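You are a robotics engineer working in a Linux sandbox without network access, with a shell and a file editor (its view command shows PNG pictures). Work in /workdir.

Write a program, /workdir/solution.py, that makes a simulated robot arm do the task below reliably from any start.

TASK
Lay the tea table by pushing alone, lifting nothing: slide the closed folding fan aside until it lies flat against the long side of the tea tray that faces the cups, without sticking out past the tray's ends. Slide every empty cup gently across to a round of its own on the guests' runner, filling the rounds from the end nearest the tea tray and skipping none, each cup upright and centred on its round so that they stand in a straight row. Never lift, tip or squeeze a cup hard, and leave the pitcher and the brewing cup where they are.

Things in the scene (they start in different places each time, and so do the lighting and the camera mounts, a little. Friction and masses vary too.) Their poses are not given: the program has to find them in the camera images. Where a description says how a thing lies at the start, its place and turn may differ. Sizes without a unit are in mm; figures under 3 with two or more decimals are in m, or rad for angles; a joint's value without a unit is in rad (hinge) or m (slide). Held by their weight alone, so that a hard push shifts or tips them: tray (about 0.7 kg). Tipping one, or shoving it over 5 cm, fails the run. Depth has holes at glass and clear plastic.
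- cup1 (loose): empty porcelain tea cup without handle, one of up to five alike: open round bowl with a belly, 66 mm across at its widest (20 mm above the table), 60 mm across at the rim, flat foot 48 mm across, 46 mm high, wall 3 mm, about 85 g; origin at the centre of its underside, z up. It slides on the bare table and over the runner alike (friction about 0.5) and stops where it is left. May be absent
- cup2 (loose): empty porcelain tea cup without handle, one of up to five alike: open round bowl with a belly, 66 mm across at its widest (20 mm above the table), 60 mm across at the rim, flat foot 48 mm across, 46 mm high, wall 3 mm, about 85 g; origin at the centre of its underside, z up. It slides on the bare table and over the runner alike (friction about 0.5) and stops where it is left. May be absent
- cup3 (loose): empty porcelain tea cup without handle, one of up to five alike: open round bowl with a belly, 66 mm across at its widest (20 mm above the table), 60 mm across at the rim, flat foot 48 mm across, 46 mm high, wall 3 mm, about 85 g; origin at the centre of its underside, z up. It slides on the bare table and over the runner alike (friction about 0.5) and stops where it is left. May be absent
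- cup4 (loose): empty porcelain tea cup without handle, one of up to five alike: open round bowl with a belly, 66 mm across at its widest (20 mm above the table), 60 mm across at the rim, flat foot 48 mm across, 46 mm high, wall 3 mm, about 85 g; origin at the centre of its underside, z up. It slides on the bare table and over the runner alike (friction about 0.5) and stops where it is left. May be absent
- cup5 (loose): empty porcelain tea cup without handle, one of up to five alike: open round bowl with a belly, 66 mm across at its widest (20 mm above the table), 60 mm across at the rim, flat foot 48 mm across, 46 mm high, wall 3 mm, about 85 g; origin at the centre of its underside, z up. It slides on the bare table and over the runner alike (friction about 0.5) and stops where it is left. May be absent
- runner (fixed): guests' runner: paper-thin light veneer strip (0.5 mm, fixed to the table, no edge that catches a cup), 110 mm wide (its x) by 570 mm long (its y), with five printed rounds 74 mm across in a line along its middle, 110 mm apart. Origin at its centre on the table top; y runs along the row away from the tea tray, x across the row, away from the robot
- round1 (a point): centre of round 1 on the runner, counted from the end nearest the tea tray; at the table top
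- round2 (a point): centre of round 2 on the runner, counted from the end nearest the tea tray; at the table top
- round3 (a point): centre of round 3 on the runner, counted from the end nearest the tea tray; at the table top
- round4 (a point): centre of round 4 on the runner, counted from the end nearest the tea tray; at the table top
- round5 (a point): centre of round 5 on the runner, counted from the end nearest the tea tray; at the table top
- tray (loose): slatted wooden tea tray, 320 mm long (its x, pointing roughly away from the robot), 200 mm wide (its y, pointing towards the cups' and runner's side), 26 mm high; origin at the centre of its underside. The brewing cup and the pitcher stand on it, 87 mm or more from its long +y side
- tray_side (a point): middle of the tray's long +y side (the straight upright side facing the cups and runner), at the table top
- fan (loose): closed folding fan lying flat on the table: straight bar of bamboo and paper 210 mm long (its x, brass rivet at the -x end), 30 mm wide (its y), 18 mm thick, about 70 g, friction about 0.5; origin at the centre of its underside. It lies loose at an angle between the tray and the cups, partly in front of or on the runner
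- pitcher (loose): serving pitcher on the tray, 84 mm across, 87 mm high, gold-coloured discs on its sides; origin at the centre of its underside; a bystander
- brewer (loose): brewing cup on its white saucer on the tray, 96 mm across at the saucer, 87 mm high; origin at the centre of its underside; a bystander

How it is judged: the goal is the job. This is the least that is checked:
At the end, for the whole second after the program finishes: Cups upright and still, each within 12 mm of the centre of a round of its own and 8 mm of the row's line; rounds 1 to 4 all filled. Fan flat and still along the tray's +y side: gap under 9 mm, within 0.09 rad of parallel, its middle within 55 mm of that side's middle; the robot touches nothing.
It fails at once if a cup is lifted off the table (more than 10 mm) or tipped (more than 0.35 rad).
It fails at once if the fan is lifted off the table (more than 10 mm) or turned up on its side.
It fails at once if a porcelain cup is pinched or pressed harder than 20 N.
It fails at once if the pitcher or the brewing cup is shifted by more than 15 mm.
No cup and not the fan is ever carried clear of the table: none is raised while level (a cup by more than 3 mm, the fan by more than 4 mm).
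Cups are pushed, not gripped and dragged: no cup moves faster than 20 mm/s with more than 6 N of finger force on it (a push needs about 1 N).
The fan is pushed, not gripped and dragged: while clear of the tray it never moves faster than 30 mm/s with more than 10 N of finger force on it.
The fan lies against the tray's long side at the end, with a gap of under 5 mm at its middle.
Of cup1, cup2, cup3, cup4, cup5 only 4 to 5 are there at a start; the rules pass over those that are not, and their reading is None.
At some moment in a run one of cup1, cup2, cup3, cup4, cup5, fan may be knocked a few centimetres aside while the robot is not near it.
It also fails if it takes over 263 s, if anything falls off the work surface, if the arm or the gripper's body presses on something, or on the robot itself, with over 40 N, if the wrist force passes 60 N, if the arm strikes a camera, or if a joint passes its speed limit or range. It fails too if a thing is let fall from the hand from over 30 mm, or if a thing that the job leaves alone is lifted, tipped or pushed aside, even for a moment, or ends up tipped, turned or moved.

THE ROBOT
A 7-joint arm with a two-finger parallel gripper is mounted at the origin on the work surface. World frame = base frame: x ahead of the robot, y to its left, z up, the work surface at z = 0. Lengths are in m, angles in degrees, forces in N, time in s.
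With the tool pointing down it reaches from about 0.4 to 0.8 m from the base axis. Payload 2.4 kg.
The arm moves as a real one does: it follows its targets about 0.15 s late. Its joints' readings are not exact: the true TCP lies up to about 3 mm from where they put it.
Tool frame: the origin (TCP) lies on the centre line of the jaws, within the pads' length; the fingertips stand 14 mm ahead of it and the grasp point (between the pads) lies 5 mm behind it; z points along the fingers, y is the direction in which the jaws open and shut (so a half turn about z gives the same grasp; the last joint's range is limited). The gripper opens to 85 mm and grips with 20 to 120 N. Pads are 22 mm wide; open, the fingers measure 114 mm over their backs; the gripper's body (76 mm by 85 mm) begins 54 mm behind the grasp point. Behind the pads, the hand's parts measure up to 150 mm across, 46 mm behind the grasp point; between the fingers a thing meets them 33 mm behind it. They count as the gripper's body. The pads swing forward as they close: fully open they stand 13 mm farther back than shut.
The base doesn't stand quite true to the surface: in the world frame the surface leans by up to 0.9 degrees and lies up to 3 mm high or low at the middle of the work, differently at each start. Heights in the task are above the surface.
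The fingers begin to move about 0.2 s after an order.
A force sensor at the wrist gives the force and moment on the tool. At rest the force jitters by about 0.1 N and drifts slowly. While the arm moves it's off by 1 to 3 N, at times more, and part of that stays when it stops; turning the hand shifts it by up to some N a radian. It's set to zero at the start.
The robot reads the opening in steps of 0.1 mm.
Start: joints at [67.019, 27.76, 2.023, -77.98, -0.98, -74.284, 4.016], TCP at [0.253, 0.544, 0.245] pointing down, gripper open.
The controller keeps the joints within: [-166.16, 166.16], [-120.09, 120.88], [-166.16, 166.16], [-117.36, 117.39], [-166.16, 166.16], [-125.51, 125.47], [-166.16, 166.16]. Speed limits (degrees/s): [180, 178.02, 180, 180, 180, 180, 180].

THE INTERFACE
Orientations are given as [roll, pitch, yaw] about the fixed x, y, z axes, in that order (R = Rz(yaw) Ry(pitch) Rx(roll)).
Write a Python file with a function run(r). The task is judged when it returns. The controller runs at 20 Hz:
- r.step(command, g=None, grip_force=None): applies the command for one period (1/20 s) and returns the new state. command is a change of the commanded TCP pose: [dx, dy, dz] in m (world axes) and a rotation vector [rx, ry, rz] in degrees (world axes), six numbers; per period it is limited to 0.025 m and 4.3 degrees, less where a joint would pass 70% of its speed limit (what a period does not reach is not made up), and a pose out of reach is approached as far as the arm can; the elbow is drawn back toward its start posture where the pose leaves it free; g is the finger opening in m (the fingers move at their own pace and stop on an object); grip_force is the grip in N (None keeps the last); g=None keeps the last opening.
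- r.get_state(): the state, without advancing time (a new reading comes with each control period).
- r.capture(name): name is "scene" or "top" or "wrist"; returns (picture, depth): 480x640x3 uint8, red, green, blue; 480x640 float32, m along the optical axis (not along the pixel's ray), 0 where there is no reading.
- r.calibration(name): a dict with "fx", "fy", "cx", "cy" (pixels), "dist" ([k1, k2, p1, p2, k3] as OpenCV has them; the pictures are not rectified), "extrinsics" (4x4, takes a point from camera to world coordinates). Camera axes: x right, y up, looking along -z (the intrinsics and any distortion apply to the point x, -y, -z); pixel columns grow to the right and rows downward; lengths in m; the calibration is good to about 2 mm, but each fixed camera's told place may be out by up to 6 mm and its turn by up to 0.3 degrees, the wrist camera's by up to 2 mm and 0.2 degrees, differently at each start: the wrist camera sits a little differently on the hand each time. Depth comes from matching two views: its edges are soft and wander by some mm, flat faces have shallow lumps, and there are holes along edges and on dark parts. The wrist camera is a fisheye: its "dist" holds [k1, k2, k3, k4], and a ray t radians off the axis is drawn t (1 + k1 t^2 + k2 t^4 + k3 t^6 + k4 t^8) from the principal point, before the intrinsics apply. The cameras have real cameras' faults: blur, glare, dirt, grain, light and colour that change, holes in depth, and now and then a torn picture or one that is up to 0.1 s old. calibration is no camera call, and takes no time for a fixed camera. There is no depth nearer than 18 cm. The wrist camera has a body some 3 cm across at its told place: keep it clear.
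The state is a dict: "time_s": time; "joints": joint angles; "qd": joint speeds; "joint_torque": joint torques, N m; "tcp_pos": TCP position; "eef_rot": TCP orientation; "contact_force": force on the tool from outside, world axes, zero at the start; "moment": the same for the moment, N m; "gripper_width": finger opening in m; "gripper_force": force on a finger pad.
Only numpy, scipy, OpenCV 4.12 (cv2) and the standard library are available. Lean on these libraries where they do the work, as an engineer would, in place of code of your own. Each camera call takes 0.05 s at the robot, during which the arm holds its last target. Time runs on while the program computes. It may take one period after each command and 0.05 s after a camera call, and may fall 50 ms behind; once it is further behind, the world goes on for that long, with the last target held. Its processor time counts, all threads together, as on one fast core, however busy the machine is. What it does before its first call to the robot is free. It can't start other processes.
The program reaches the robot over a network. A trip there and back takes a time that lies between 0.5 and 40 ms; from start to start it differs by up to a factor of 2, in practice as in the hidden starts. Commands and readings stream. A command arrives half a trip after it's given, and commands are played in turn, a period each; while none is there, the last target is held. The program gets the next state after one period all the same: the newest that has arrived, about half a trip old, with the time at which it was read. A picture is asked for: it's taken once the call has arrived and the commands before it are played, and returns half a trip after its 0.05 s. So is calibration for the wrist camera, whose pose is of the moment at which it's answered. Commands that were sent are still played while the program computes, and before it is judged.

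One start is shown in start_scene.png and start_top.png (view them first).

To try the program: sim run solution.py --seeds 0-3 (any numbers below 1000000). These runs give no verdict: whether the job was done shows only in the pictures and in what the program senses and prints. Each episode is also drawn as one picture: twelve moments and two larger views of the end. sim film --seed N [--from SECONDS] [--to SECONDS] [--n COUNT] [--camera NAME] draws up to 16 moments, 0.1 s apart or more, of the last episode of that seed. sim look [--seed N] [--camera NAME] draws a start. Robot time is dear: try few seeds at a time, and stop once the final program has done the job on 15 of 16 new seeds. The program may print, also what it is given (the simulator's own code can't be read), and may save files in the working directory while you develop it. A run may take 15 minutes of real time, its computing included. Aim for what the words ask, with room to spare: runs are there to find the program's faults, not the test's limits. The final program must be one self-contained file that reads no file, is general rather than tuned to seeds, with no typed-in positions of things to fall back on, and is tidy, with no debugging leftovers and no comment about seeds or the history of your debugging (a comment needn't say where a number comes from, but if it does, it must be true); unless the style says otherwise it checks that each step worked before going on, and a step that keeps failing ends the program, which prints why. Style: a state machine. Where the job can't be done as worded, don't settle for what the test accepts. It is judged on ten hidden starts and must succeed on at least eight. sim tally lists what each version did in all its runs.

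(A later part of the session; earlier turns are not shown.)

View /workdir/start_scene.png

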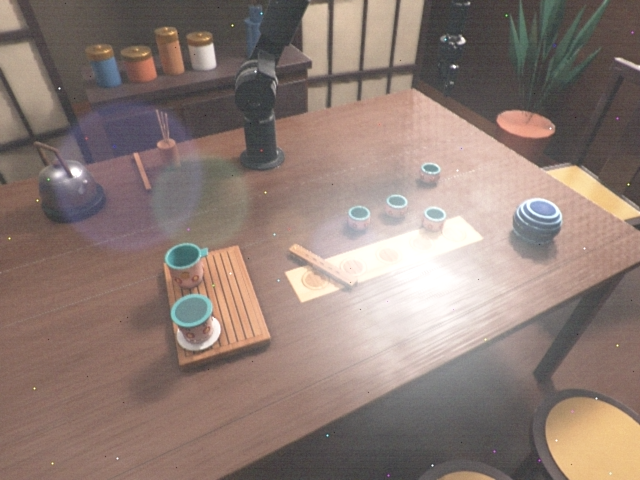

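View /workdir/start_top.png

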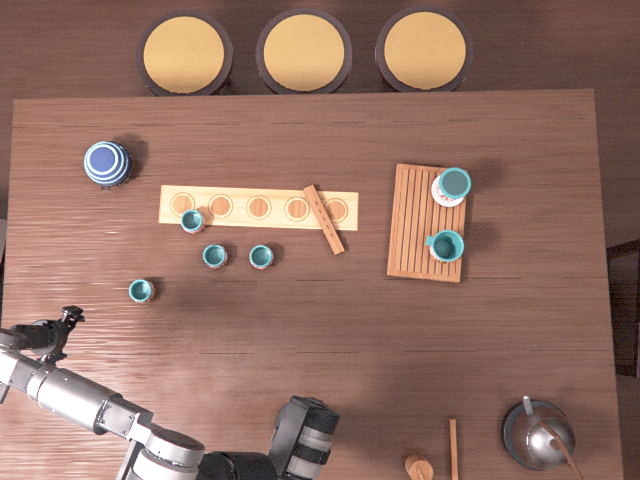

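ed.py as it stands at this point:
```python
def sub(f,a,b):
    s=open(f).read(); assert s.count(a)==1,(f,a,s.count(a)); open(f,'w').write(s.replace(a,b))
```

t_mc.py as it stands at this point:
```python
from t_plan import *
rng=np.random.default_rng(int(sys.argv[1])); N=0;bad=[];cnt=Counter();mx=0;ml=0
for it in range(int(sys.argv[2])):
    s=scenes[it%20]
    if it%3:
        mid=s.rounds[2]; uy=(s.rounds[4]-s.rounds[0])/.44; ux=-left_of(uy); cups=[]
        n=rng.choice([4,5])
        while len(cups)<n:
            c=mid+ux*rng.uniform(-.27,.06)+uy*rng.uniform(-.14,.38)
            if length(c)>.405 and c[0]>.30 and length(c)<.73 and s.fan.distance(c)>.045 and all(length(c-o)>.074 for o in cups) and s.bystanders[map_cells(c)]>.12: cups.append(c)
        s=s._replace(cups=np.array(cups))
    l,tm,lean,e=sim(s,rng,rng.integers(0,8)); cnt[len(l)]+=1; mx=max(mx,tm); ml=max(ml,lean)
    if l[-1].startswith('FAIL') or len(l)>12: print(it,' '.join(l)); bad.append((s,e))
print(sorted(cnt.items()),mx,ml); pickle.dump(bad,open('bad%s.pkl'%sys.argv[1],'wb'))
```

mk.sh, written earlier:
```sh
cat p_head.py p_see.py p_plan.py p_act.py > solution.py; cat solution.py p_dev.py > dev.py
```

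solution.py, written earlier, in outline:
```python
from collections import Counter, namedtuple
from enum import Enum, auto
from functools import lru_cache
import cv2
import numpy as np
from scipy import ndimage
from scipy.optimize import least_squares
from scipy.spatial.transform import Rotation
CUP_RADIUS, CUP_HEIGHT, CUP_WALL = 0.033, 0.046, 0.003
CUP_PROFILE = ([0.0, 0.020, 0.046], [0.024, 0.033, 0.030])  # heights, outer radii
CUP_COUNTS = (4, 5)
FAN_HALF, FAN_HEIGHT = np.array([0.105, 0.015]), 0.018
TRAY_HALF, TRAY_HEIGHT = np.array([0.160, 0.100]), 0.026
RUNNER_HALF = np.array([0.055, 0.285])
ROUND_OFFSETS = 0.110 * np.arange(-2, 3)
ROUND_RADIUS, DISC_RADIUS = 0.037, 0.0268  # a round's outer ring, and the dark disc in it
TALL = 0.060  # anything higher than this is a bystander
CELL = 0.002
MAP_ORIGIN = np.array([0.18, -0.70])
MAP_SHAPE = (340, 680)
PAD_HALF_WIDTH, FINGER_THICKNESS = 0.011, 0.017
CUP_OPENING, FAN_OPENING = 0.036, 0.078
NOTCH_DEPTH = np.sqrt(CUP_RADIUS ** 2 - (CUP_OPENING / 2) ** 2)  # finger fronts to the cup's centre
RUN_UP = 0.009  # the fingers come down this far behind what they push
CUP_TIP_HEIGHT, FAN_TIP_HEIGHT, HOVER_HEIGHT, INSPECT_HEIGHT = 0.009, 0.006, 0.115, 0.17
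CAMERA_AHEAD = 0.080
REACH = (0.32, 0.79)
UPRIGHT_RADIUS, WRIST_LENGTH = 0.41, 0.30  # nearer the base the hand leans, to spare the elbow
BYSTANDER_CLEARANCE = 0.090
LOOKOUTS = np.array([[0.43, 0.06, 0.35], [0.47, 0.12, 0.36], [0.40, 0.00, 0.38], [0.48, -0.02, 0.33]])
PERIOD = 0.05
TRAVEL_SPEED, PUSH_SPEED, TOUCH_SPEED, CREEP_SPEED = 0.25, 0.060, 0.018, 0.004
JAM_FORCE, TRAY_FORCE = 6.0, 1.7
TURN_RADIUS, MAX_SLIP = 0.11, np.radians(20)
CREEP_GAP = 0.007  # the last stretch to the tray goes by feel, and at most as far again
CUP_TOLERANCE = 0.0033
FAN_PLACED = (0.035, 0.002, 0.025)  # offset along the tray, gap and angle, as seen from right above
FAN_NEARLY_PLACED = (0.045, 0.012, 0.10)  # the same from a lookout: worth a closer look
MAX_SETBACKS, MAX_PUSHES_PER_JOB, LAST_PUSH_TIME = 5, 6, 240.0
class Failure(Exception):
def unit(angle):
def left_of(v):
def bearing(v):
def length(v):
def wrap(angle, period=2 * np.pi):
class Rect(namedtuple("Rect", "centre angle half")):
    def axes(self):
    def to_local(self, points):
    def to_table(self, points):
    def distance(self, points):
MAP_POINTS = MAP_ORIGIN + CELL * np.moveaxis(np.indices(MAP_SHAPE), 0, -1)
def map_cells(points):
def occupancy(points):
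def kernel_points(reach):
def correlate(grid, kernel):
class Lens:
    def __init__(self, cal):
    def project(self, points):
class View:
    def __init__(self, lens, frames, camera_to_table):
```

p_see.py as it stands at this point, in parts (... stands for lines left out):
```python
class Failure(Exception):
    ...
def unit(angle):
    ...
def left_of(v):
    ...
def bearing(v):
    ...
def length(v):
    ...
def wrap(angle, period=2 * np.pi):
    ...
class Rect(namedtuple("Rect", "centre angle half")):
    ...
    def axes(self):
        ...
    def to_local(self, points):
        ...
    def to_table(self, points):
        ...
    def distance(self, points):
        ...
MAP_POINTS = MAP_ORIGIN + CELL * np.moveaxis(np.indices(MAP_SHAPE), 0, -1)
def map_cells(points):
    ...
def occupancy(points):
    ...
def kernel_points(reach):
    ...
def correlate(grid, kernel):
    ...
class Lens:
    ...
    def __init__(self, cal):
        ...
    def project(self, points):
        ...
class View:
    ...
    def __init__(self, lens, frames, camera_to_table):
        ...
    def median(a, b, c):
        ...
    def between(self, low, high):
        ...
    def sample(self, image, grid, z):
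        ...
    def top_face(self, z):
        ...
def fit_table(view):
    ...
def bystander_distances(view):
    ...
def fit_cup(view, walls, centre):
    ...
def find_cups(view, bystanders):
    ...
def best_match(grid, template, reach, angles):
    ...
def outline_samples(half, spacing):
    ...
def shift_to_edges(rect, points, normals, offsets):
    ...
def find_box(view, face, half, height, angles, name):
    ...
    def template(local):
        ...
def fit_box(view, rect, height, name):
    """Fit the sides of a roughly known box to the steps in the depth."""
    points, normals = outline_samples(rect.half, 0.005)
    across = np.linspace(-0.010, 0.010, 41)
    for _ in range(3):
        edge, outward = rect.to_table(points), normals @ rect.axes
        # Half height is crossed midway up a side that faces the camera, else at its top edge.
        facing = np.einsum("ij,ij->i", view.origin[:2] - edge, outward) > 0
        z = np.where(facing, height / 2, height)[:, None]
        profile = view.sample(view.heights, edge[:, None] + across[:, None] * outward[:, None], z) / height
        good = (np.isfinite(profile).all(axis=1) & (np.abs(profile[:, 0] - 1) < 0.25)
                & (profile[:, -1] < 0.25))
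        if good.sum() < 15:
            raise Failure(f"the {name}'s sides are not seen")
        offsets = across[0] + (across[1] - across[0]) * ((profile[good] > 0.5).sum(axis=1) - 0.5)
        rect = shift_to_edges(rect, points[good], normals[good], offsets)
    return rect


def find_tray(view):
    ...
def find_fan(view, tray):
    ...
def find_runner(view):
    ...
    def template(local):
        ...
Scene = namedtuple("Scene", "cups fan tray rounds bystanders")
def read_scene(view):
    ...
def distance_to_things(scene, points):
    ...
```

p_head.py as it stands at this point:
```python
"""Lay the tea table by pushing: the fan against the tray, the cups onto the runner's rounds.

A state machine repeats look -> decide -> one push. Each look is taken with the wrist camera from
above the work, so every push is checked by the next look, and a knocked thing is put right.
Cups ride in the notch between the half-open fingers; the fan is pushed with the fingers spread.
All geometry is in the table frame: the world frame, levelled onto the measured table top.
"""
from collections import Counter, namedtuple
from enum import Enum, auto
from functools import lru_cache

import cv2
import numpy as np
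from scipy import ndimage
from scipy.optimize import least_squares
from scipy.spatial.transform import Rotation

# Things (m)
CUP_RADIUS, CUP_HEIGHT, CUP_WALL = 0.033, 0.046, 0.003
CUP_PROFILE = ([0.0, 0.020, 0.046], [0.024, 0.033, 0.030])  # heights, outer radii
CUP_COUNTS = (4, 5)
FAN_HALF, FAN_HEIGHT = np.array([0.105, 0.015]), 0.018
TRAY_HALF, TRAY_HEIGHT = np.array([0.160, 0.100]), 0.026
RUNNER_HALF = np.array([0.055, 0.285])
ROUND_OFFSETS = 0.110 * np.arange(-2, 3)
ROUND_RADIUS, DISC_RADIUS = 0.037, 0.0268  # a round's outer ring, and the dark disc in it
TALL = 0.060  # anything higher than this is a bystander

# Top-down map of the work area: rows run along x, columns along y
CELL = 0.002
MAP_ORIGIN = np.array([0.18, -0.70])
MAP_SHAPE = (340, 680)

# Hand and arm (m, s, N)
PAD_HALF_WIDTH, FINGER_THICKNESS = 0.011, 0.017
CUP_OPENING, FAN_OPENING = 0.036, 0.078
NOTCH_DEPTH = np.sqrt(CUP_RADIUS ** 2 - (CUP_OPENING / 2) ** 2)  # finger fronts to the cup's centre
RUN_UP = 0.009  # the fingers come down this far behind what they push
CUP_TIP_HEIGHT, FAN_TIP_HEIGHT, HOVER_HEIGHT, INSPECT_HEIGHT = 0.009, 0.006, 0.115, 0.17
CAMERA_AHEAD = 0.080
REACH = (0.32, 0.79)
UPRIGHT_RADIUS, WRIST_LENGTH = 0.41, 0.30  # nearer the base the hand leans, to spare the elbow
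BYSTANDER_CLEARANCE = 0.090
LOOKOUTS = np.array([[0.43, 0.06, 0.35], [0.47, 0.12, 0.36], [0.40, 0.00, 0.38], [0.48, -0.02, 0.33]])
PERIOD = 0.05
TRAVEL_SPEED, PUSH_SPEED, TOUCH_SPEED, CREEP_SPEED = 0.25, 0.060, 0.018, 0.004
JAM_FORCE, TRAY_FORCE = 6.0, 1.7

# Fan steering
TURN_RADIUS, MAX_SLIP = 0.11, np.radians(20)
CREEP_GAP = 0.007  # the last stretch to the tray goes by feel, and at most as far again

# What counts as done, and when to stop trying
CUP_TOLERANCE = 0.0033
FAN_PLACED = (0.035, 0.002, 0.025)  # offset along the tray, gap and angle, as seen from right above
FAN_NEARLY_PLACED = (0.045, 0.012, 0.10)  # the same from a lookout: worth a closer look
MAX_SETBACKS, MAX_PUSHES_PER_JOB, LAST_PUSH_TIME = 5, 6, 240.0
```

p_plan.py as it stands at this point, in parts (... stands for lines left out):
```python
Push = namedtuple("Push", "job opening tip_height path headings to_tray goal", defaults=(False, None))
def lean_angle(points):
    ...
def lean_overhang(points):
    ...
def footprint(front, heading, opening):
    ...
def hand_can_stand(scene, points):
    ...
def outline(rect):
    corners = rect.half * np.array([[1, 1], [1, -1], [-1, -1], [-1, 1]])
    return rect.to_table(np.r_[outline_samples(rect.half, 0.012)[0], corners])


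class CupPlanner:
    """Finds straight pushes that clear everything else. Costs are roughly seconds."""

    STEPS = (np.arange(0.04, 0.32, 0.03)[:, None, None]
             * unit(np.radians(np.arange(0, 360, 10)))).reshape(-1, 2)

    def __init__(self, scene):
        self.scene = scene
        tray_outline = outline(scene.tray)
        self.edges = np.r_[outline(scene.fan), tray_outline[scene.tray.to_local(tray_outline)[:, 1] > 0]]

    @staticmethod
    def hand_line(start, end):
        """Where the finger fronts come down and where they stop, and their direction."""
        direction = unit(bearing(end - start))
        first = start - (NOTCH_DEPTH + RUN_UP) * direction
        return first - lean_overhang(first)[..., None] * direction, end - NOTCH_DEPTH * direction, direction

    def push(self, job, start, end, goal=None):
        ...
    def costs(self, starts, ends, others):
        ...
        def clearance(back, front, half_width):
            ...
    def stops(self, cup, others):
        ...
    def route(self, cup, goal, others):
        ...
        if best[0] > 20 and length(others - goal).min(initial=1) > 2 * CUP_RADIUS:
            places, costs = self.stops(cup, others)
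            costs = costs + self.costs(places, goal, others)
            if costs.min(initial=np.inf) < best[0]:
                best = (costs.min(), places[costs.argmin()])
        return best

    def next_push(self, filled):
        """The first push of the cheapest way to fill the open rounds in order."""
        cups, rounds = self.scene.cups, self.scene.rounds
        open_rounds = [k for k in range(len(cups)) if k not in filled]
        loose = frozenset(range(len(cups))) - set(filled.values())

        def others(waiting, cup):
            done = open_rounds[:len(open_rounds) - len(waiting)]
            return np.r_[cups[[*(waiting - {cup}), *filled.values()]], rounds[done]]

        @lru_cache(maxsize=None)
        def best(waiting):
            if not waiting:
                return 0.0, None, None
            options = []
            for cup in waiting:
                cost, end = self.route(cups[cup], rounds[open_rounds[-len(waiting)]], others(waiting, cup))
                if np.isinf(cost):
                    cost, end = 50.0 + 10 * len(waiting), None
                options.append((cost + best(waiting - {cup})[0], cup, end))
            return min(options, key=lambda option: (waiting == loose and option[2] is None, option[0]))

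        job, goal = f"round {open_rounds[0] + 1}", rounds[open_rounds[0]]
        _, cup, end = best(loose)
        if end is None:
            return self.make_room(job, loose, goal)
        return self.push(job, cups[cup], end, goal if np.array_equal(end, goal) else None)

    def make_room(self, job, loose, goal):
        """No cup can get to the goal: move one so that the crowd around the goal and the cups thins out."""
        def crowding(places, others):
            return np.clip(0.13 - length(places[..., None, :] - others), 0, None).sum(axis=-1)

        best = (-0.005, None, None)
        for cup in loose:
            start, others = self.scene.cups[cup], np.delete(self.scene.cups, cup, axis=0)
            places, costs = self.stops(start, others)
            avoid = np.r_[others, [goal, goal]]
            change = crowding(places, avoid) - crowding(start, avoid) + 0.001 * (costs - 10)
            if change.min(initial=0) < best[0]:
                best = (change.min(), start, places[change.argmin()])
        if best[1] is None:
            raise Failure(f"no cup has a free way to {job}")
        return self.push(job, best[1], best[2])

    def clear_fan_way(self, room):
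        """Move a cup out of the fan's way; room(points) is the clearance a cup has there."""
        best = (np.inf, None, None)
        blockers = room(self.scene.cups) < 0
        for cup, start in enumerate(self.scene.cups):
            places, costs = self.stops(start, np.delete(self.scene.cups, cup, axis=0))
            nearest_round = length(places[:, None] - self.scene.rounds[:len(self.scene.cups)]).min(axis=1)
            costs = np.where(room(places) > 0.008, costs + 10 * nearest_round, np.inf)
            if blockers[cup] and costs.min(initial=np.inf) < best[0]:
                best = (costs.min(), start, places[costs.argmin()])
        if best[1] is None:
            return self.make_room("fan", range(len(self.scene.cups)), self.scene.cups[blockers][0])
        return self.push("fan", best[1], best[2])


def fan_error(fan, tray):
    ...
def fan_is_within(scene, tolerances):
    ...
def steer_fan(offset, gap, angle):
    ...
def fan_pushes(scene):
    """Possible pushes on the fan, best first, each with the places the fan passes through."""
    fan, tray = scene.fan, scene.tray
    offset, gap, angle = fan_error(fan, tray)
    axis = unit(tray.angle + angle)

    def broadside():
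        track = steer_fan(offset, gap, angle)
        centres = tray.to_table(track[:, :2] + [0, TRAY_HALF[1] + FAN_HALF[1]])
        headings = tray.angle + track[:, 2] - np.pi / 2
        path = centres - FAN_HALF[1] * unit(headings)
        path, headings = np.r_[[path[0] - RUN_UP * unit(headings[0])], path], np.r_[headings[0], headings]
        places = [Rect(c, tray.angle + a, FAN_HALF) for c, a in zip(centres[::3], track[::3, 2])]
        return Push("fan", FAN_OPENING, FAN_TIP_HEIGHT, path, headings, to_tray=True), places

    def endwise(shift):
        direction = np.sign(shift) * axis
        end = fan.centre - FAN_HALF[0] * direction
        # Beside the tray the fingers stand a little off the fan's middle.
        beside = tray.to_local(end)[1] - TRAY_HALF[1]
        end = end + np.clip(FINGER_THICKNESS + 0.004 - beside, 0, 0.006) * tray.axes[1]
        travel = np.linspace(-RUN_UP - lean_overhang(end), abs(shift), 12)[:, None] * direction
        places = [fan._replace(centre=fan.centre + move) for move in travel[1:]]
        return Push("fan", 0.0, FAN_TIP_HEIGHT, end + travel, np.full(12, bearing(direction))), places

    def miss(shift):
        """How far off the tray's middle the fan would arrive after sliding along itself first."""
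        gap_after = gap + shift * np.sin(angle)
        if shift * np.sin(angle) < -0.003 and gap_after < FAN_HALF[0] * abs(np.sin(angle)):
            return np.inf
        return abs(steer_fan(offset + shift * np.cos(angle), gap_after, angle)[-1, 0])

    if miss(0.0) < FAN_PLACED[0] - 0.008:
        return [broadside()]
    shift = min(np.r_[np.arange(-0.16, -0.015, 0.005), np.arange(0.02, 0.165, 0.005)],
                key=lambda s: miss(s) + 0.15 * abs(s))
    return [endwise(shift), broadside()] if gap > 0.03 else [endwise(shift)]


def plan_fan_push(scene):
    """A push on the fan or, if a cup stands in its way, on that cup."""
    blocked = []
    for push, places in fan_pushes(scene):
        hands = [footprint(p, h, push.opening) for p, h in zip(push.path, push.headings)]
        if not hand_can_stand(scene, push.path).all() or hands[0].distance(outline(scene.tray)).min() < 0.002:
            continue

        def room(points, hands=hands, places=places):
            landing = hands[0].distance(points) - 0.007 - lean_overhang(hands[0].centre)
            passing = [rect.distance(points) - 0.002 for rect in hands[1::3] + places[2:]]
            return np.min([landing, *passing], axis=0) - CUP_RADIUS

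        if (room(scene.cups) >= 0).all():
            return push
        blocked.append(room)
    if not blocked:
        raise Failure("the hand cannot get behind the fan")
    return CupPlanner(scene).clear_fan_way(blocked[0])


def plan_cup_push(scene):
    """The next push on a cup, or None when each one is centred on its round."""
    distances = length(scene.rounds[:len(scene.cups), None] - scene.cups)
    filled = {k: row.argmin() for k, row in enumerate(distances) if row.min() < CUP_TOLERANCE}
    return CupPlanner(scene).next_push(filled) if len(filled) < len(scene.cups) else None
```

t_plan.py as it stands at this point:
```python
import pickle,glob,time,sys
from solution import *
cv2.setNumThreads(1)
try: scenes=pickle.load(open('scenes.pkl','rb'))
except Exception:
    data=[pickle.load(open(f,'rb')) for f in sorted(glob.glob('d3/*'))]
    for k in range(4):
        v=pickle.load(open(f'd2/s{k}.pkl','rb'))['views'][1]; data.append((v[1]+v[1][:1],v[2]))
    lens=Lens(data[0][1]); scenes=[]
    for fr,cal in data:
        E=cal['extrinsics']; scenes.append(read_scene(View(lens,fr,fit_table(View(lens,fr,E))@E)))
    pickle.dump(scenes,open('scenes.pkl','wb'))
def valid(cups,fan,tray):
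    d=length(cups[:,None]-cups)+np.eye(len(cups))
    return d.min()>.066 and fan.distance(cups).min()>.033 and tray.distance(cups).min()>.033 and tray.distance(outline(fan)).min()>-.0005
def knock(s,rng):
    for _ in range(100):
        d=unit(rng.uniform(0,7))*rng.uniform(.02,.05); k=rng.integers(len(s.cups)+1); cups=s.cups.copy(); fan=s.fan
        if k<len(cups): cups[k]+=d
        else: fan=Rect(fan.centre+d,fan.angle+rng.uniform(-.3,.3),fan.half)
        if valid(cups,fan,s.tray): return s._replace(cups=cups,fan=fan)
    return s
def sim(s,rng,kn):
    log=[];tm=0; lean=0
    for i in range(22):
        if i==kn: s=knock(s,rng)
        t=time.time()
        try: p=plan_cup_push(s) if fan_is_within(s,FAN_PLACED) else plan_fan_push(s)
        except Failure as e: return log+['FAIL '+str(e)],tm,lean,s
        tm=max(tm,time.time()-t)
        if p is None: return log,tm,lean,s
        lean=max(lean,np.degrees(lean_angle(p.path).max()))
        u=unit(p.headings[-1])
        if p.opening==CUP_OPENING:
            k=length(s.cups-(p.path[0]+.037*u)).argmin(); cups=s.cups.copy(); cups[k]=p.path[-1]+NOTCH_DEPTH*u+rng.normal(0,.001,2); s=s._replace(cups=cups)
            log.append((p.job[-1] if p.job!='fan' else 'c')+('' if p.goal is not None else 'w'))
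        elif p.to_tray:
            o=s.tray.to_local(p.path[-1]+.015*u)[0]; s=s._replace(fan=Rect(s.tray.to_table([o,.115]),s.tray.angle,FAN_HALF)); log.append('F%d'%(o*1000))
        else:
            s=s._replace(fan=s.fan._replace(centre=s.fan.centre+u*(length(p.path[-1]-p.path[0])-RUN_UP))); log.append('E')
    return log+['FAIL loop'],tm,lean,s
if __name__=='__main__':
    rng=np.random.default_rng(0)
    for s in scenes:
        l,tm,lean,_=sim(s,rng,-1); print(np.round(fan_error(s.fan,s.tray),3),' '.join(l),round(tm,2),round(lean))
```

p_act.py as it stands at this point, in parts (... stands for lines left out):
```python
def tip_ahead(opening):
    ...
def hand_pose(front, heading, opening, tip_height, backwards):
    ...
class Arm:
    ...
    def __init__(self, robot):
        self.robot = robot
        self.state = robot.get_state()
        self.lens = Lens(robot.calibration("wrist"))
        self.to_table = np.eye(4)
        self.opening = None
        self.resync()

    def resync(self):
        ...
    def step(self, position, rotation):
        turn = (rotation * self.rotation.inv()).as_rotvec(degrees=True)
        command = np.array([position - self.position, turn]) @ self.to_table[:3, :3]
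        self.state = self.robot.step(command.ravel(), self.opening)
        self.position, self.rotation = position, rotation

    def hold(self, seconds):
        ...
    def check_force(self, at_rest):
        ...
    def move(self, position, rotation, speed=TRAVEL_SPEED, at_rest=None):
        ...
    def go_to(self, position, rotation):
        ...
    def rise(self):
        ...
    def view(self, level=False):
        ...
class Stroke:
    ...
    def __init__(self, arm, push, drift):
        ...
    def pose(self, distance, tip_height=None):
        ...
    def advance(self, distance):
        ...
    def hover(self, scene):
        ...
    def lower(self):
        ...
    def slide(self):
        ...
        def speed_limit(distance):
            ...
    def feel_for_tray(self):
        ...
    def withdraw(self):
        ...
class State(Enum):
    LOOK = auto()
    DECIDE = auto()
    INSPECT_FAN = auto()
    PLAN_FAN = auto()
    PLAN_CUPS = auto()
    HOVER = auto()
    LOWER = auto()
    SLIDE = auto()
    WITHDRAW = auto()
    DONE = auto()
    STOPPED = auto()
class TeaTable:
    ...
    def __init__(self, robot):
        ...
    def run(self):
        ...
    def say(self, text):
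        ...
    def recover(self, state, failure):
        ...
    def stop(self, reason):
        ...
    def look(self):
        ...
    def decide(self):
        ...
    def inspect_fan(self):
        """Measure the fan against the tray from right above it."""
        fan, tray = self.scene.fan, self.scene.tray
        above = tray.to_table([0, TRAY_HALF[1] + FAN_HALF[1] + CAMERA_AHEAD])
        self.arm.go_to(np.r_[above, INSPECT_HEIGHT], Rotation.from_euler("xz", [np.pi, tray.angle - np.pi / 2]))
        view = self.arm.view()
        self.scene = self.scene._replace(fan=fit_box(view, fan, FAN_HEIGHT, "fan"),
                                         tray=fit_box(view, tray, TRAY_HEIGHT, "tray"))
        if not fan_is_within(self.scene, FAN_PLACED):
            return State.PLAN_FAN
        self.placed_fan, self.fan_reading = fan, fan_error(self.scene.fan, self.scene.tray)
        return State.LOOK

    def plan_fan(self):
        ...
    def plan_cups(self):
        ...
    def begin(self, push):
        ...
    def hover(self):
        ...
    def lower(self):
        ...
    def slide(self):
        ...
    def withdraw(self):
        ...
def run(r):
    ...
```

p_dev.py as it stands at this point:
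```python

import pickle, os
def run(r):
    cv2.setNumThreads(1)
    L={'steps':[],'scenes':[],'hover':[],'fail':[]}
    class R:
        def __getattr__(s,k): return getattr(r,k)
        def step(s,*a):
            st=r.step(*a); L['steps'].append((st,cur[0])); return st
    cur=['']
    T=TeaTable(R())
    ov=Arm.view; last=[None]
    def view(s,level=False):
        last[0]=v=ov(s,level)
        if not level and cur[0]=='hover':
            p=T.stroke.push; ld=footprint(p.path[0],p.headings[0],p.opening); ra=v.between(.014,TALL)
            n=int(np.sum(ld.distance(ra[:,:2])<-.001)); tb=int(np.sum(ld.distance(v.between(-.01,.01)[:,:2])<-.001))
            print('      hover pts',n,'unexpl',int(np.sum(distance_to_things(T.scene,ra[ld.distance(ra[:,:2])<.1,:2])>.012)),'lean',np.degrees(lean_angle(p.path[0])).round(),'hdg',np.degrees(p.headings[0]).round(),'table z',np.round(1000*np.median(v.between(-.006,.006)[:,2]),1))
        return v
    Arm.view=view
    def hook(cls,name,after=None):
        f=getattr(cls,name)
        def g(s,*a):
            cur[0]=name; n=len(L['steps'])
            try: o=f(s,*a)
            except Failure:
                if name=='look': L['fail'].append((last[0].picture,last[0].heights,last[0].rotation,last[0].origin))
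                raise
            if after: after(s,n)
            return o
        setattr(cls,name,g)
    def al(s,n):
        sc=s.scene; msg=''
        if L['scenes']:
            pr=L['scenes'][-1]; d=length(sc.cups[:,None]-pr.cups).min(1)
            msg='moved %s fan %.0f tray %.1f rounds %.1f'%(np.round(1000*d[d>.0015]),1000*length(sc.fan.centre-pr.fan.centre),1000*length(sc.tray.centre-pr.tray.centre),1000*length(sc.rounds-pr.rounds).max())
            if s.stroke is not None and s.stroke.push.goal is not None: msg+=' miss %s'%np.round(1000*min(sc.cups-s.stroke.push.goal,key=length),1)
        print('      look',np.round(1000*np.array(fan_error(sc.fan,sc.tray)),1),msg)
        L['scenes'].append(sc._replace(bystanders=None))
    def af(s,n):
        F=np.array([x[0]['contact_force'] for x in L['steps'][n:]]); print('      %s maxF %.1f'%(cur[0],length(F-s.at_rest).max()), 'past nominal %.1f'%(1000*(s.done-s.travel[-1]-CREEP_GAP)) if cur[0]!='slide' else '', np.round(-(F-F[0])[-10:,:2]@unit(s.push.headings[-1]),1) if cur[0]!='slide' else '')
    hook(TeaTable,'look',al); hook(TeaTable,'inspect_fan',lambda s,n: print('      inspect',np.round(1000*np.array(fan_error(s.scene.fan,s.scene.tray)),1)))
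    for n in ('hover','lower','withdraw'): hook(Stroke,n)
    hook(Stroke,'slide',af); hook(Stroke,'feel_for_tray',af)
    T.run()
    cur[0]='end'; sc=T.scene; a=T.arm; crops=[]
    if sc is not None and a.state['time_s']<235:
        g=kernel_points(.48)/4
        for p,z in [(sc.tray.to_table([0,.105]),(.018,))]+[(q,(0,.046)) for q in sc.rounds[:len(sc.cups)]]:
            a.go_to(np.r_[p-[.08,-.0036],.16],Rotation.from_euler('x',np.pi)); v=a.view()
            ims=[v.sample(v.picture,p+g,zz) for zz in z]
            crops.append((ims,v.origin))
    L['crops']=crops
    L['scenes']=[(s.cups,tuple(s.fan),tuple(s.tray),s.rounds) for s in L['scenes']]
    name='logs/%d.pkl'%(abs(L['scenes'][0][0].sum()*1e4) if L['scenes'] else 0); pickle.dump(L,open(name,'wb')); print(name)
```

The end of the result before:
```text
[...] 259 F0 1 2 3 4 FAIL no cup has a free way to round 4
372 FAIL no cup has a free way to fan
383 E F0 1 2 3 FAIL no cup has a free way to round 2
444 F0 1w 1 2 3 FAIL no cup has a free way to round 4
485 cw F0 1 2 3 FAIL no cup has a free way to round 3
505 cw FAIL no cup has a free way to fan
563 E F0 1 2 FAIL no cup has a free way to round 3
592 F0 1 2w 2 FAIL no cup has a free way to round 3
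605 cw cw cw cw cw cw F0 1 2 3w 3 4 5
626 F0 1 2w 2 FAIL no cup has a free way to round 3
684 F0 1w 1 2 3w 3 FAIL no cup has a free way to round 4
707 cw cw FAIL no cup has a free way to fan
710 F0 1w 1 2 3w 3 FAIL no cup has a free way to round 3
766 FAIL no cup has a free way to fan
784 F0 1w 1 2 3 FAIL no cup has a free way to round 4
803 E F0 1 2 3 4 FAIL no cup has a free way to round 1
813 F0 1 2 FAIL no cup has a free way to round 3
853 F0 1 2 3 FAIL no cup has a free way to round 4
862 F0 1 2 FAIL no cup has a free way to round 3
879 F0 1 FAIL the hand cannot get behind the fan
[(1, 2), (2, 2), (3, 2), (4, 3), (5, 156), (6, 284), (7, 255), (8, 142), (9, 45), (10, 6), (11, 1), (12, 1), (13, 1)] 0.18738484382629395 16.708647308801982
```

```bash
cd /workdir; cat > t3.py <<'E'
import pickle
from solution import *
o=[]
for k in range(4):
    v=pickle.load(open(f'd2/s{k}.pkl','rb'))['views'][4]; fr=v[1]+v[1][:1]; cal=v[2]; lens=Lens(cal); E=cal['extrinsics']
    v=View(lens,fr,fit_table(View(lens,fr,E))@E)
    o.append(cv2.applyColorMap(np.clip(np.nan_to_num(v.heights+.01)/.06*255,0,255).astype(np.uint8),2))
cv2.imwrite('a.png',np.vstack([np.hstack(o[:2]),np.hstack(o[2:])]))
E
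python3 t3.py
cat > t_bad.py <<'E'
from t_plan import *
bad=pickle.load(open(sys.argv[1],'rb')); o=[]
for s,e in bad[:30]:
    im=np.full((*MAP_SHAPE,3),255,np.uint8); px=lambda p:((p-MAP_ORIGIN)/CELL)[...,::-1].round().astype(np.int32)
    im[e.bystanders<.09]=220
    for R in (e.fan,e.tray): cv2.polylines(im,[px(R.to_table(R.half*[[1,1],[1,-1],[-1,-1],[-1,1]]))],True,(0,100,0),2)
    for c in e.rounds: cv2.circle(im,tuple(px(c)),3,(0,0,255),-1)
    for c in s.cups: cv2.circle(im,tuple(px(c)),16,(200,200,200),1)
    for c in e.cups: cv2.circle(im,tuple(px(c)),16,(255,0,0),2)
    im=im[::-1,::-1][50:,50:550].copy(); im[0]=0; im[:,0]=0; o.append(cv2.resize(im,None,fx=.7,fy=.7,interpolation=cv2.INTER_AREA))
o+=[o[0]*0]*(-len(o)%5)
cv2.imwrite('b.png',np.vstack([np.hstack(o[i:i+5]) for i in range(0,len(o),5)]))
E
python3 t_bad.py bad0.pkl
```

View /workdir/a.png

View /workdir/b.png

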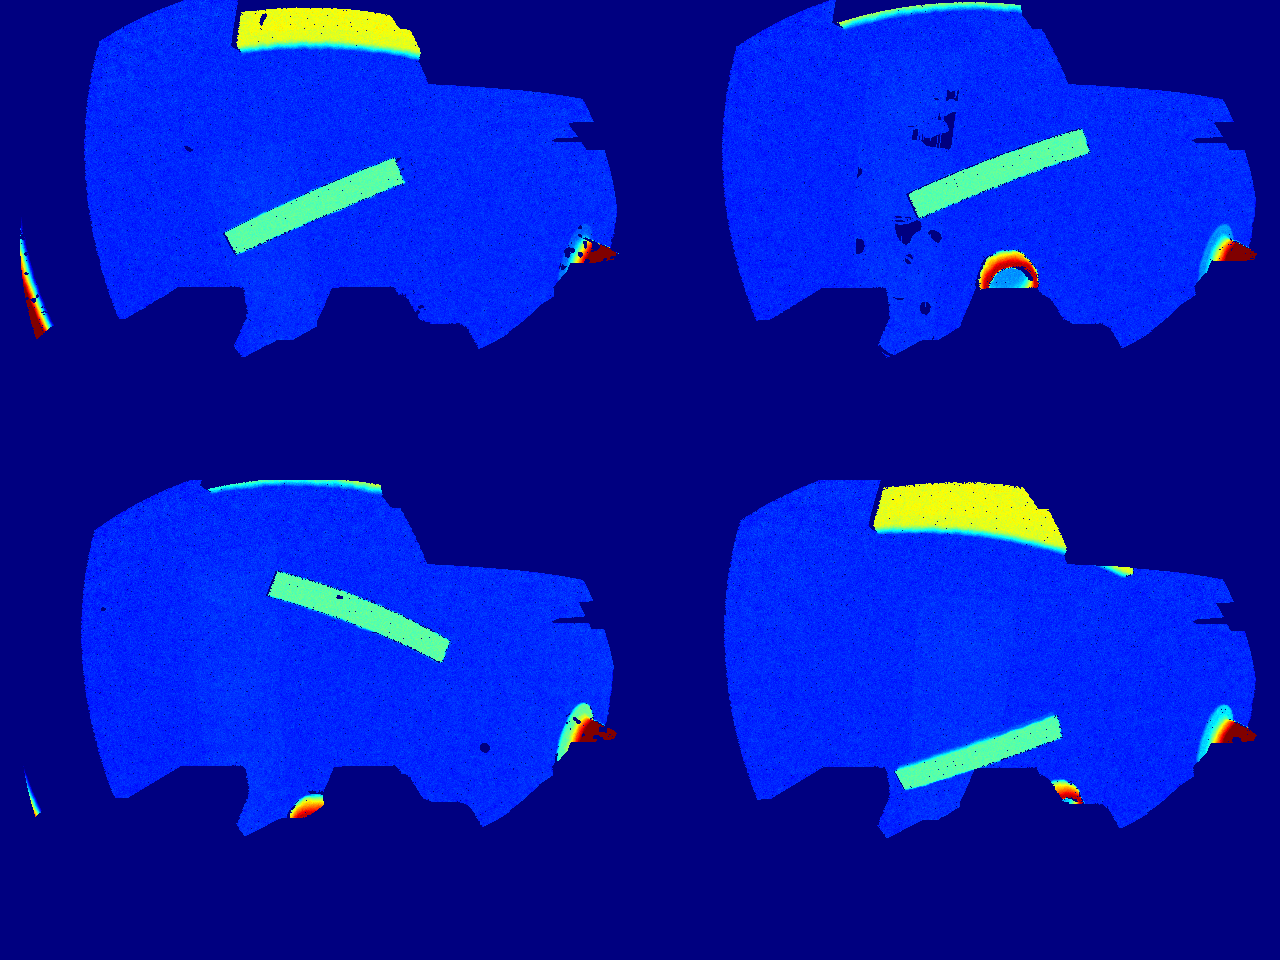

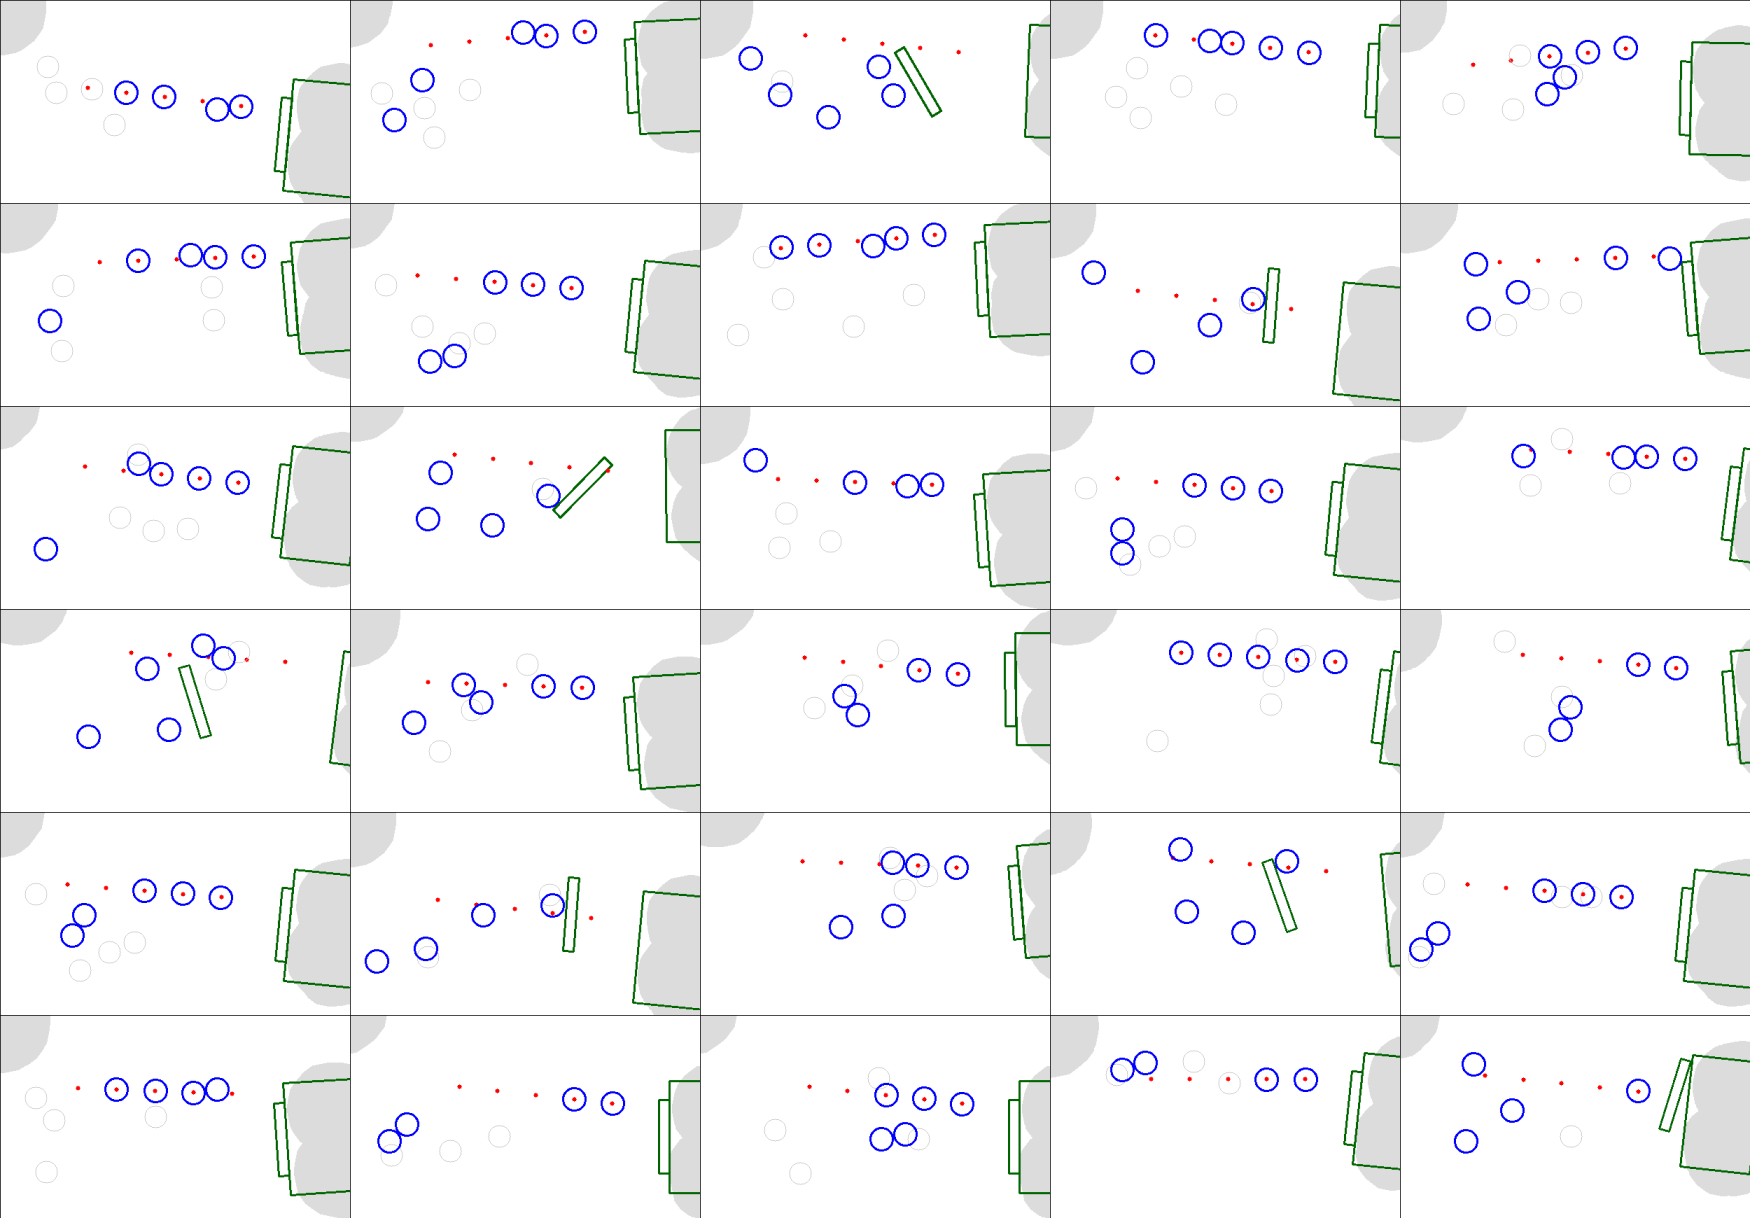

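```bash
cd /workdir; python3 - <<'E'
from ed import sub
sub('p_see.py','''        good = (np.isfinite(profile).all(axis=1) & (np.abs(profile[:, 0] - 1) < 0.25)
                & (profile[:, -1] < 0.25))
''','''        holes = np.isnan(profile)
        good = (holes.mean(axis=1) < 0.3) & (np.abs(profile[:, 0] - 1) < 0.25) & (profile[:, -1] < 0.25)
''')
sub('p_see.py','''        offsets = across[0] + (across[1] - across[0]) * ((profile[good] > 0.5).sum(axis=1) - 0.5)
''','''        inside = np.where(holes, 0.5, profile > 0.5)[good].sum(axis=1)
        offsets = across[0] + (across[1] - across[0]) * (inside - 0.5)
''')
sub('p_head.py','''CUP_OPENING, FAN_OPENING = 0.036, 0.078
NOTCH_DEPTH = np.sqrt(CUP_RADIUS ** 2 - (CUP_OPENING / 2) ** 2)  # finger fronts to the cup's centre
''','''CUP_OPENINGS, FAN_OPENING = (0.036, 0.020), 0.078  # the narrower notch is for tight places
''')
f='p_plan.py'
sub(f,'''    def __init__(self, scene):
        self.scene = scene
''','''    def __init__(self, scene, opening):
        self.scene, self.opening = scene, opening
        self.notch = np.sqrt(CUP_RADIUS ** 2 - (opening / 2) ** 2)  # finger fronts to the cup's centre
''')
sub(f,"    @staticmethod\n    def hand_line(start, end)","    def hand_line(self, start, end)")
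s=open(f).read().replace("NOTCH_DEPTH","self.notch").replace("CUP_OPENING","self.opening").replace("np.arange(0, 360, 10)","np.arange(0, 360, 6)"); open(f,'w').write(s)
sub(f,"        if end is None:\n            return self.make_room(job, loose, goal)\n","        if end is None:\n            return None\n")
sub(f,"fill the open rounds in order.","fill the open rounds in order, if there is one.")
sub(f,'''        if best[1] is None:
            return self.make_room("fan", range(len(self.scene.cups)), self.scene.cups[blockers][0])
        return self.push("fan", best[1], best[2])''','''        return None if best[1] is None else self.push("fan", best[1], best[2])''')
sub(f,'''    return CupPlanner(scene).clear_fan_way(blocked[0])
''','''    for room in blocked:
        for opening in CUP_OPENINGS:
            planner = CupPlanner(scene, opening)
            push = planner.clear_fan_way(room)
            if push is not None:
                return push
    return planner.make_room("fan", range(len(scene.cups)), scene.cups[room(scene.cups).argmin()])
''')
sub(f,'''    return CupPlanner(scene).next_push(filled) if len(filled) < len(scene.cups) else None
''','''    open_rounds = [k for k in range(len(scene.cups)) if k not in filled]
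    if not open_rounds:
        return None
    job, placed = f"round {open_rounds[0] + 1}", list(filled.values())
    for opening in CUP_OPENINGS:
        planner = CupPlanner(scene, opening)
        push = planner.next_push(job, scene.rounds[open_rounds], placed)
        if push is not None:
            return push
    return planner.make_room(job, range(len(scene.cups)), scene.rounds[open_rounds[0]])
''')
s=open(f).read(); a=s.index("    def next_push"); b=s.index("    def make_room")
s=s[:a]+'''    def next_push(self, job, goals, placed):
        """The first push of the cheapest way to fill the goals in order; None if the first is cut off."""
        cups = self.scene.cups
        loose = frozenset(range(len(cups))) - set(placed)

        @lru_cache(maxsize=None)
        def best(waiting):
            if not waiting:
                return 0.0, None, None
            done, options = len(goals) - len(waiting), []
            for cup in waiting:
                others = np.r_[cups[[*(waiting - {cup}), *placed]], goals[:done]]
                cost, end = self.route(cups[cup], goals[done], others)
                if np.isinf(cost):
                    cost, end = (40.0 if done else np.inf), None
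                options.append((cost + best(waiting - {cup})[0], cup, end))
            return min(options, key=lambda option: option[0])

        _, cup, end = best(loose)
        if end is None:
            return None
        return self.push(job, cups[cup], end, end if np.array_equal(end, goals[0]) else None)

'''+s[b:]
s=s.replace("def make_room(self, job, loose, goal):","def make_room(self, job, spot):").replace("        for cup in loose:\n            start, others = self.scene.cups[cup], np.delete(self.scene.cups, cup, axis=0)","        for cup, start in enumerate(self.scene.cups):\n            others = np.delete(self.scene.cups, cup, axis=0)").replace("[goal, goal]","[spot, spot]").replace("range(len(scene.cups)), scene.","scene.")
s=s.replace('"""No cup can get to the goal: move one so that the crowd around the goal and the cups thins out."""','"""The last resort: move one cup so that the crowd thins out, most of all around the spot."""').replace('f"no cup has a free way to {job}"','f"no room can be made for {job}"')
s=s.replace("0.13 - length","0.105 - length")
s=s.replace("if gap > 0.03 else","if gap > CREEP_GAP else")
open(f,'w').write(s)
sub('t_plan.py',"if p.opening==CUP_OPENING:","if p.opening in CUP_OPENINGS:")
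sub('t_plan.py',"NOTCH_DEPTH*u","np.sqrt(.033**2-p.opening**2/4)*u")
sub('t_plan.py',"('' if p.goal is not None else 'w'))","('' if p.goal is not None else 'w')+('n' if p.opening<.03 else ''))")
sub('t_plan.py',"rng.uniform(.02,.05)","rng.uniform(.02,.08)")
sub('p_dev.py',"        if not level and cur[0]=='hover':","        if cur[0]=='inspect_fan': L['hover'].append((v,T.scene.fan,T.scene.tray))\n        if not level and cur[0]=='hover':")
sub('p_dev.py',"    L['crops']=crops","    L['crops']=crops; L['hover']=[(v.picture,v.heights,v.rotation,v.origin,tuple(f),tuple(t)) for v,f,t in L['hover']]")
sub('p_act.py',"FAN_HALF[1] + CAMERA_AHEAD])","4 * FAN_HALF[1] + CAMERA_AHEAD])")
E
sh mk.sh; rm logs/*
(OMP_NUM_THREADS=1 OPENBLAS_NUM_THREADS=1 python3 t_mc.py 0 900 > mc0.txt 2>&1 &) ; sim run dev.py --seeds 12-13; sleep 30; cat mc0.txt
```

```text
seed 12: ran (111.21 s, 6.13 s of it while the program computed)
  peaks (forces smoothed over 0.04 s; joint_speed as a share of its limit): {'wrist_N': 3.87, 'joint_speed': 0.51}
  printed:
          look [ 23.1 130.  248.5] 
          hover pts 0 unexpl 0 lean 0.0 hdg -81.0 table z -0.4
    [  7.8 s] pushing 134 mm for fan
          slide maxF 1.1  
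          feel_for_tray maxF 3.5 past nominal -0.6 [0.3 0.3 0.3 0.2 0.3 0.2 0.2 1.1 1.7 2.3]
          look [ 1.7 -2.3 13.3] moved [74.] fan 134 tray 0.4 rounds 0.3
          inspect [ 0.1 -0.3  2.3]
          look [ 2.3 -2.2 10.4] moved [] fan 0 tray 0.5 rounds 0.1
          hover pts 0 unexpl 4 lean 2.0 hdg 12.0 table z -0.2
    [ 27.4 s] pushing 230 mm for round 1
          slide maxF 1.6  
          look [ 1.4 -2.6 10.6] moved [119.] fan 0 tray 1.0 rounds 0.7
          hover pts 2 unexpl 0 lean 0.0 hdg -62.0 table z -0.8
    [ 40.6 s] pushing 288 mm for round 1
          slide maxF 1.5  
          look [ 1.9 -2.2  9.9] moved [279.] fan 0 tray 1.1 rounds 0.5 miss [-1.1 -0.4]
          hover pts 1 unexpl 0 lean 0.0 hdg -53.0 table z -0.5
    [ 54.8 s] pushing 374 mm for round 2
          slide maxF 1.2  
          look [ 1.4 -2.2 11.8] moved [111.] fan 1 tray 0.7 rounds 0.3 miss [0.2 0.7]
          hover pts 0 unexpl 1 lean 0.0 hdg -105.0 table z -0.2
    [ 70.3 s] pushing 159 mm for round 3
          slide maxF 0.9  
          look [ 2.3 -2.2 11.1] moved [109.] fan 1 tray 0.2 rounds 0.4 miss [ 1.7 -0.4]
          hover pts 3 unexpl 0 lean 0.0 hdg -59.0 table z -0.5
    [ 82.7 s] pushing 133 mm for round 4
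          slide maxF 1.2  
          look [ 2.  -2.1 12.9] moved [110.] fan 1 tray 0.5 rounds 0.3 miss [0.6 0. ]
          hover pts 0 unexpl 0 lean 0.0 hdg -73.0 table z -0.3
    [ 95.0 s] pushing 103 mm for round 5
          slide maxF 1.2  
          look [ 1.7 -2.1 10. ] moved [94.] fan 0 tray 0.4 rounds 0.1 miss [ 0.1 -0.3]
    [101.7 s] done: cups [0.6 0.3 1.3 0.6 0.3] mm off their rounds; fan gap -0.3 mm, 0 mm off the tray's middle, 0.002 rad off parallel
    logs/35386.pkl
seed 13: ran (124.77 s, 6.21 s of it while the program computed)
  peaks (forces smoothed over 0.04 s; joint_speed as a share of its limit): {'wrist_N': 3.49, 'joint_speed': 0.53}
  printed:
          look [-33.4 389.  422.1] 
          hover pts 0 unexpl 0 lean 0.0 hdg 6.0 table z -0.7
    [  6.9 s] pushing 139 mm for fan
          slide maxF 0.8  
          look [-33.8 389.2 420.7] moved [130.] fan 0 tray 0.2 rounds 0.5
          hover pts 0 unexpl 0 lean 0.0 hdg -73.0 table z -0.6
    [ 18.5 s] pushing 393 mm for fan
          slide maxF 1.5  
          feel_for_tray maxF 2.0 past nominal -1.4 [ 0.3  0.   0.1 -0.  -0.1 -0.   0.6  1.2  1.7  2.3]
          look [ 1.  -2.5 14.3] moved [] fan 392 tray 0.9 rounds 0.6
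          inspect [0.4 0.1 2.1]
          look [ 1.6 -2.7 19.9] moved [] fan 1 tray 0.1 rounds 0.1
          hover pts 3 unexpl 0 lean 0.0 hdg -70.0 table z 0.3
    [ 43.0 s] pushing 441 mm for round 1
          slide maxF 1.1  
          look [ 1.4 -2.9 15.2] moved [ 64. 343.] fan 0 tray 0.4 rounds 0.1 miss [-0.1 -1. ]
          hover pts 3 unexpl 0 lean 0.0 hdg -83.0 table z 0.3
    [ 60.2 s] pushing 243 mm for round 2
          slide maxF 1.2  
          look [ 2.  -2.6  5.6] moved [110.] fan 0 tray 0.4 rounds 0.2 miss [ 0.1 -0.7]
          hover pts 2 unexpl 0 lean 0.0 hdg -67.0 table z 1.0
    [ 74.1 s] pushing 335 mm for round 3
          slide maxF 1.2  
          look [ 1.  -2.9 17.7] moved [110.] fan 1 tray 0.2 rounds 0.1 miss [-0.5 -0.9]
          hover pts 7 unexpl 0 lean 0.0 hdg -61.0 table z 1.2
    [ 89.6 s] pushing 427 mm for round 4
          slide maxF 1.2  
          look [ 1.3 -2.5  8.7] moved [110.] fan 0 tray 0.3 rounds 0.3 miss [-0.3 -1. ]
          hover pts 1 unexpl 0 lean 0.0 hdg -84.0 table z 1.6
    [106.5 s] pushing 207 mm for round 5
          slide maxF 1.2  
          look [ 1.6 -2.4 10.1] moved [111.] fan 1 tray 0.3 rounds 0.4 miss [ 1.6 -0.2]
    [115.0 s] done: cups [1.1 1.1 1.3 1.1 1.5] mm off their rounds; fan gap 0.1 mm, 0 mm off the tray's middle, 0.002 rad off parallel
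    logs/36856.pkl
seed 12 drawn, picture: /workdir/pics/film_38_12.png
seed 13 drawn, picture: /workdir/pics/film_38_13.png
2 run
45 cwn FAIL no room can be made for fan
137 FAIL no room can be made for fan
154 cw cwn FAIL no room can be made for fan
177 F0 1 2 3 4 FAIL no room can be made for fan
201 F0 1 2 F65 FAIL the hand cannot get behind the fan
305 cw cw F0 1 2 3 4 FAIL no room can be made for round 5
359 cwn cwn FAIL no room can be made for fan
478 F0 1 2 3 FAIL no room can be made for round 4
526 F0 1w 1 2 3 4 FAIL no room can be made for round 5
545 cwn FAIL no room can be made for fan
587 cwn cwn cwn cwn cwn cwn cwn cwn F0 1 2 3 4 5
872 F0 1 2 3 FAIL no room can be made for round 4
[(1, 1), (2, 2), (3, 2), (5, 200), (6, 260), (7, 243), (8, 140), (9, 36), (10, 10), (11, 5), (14, 1)] 0.26430511474609375 17.293419585870865
```

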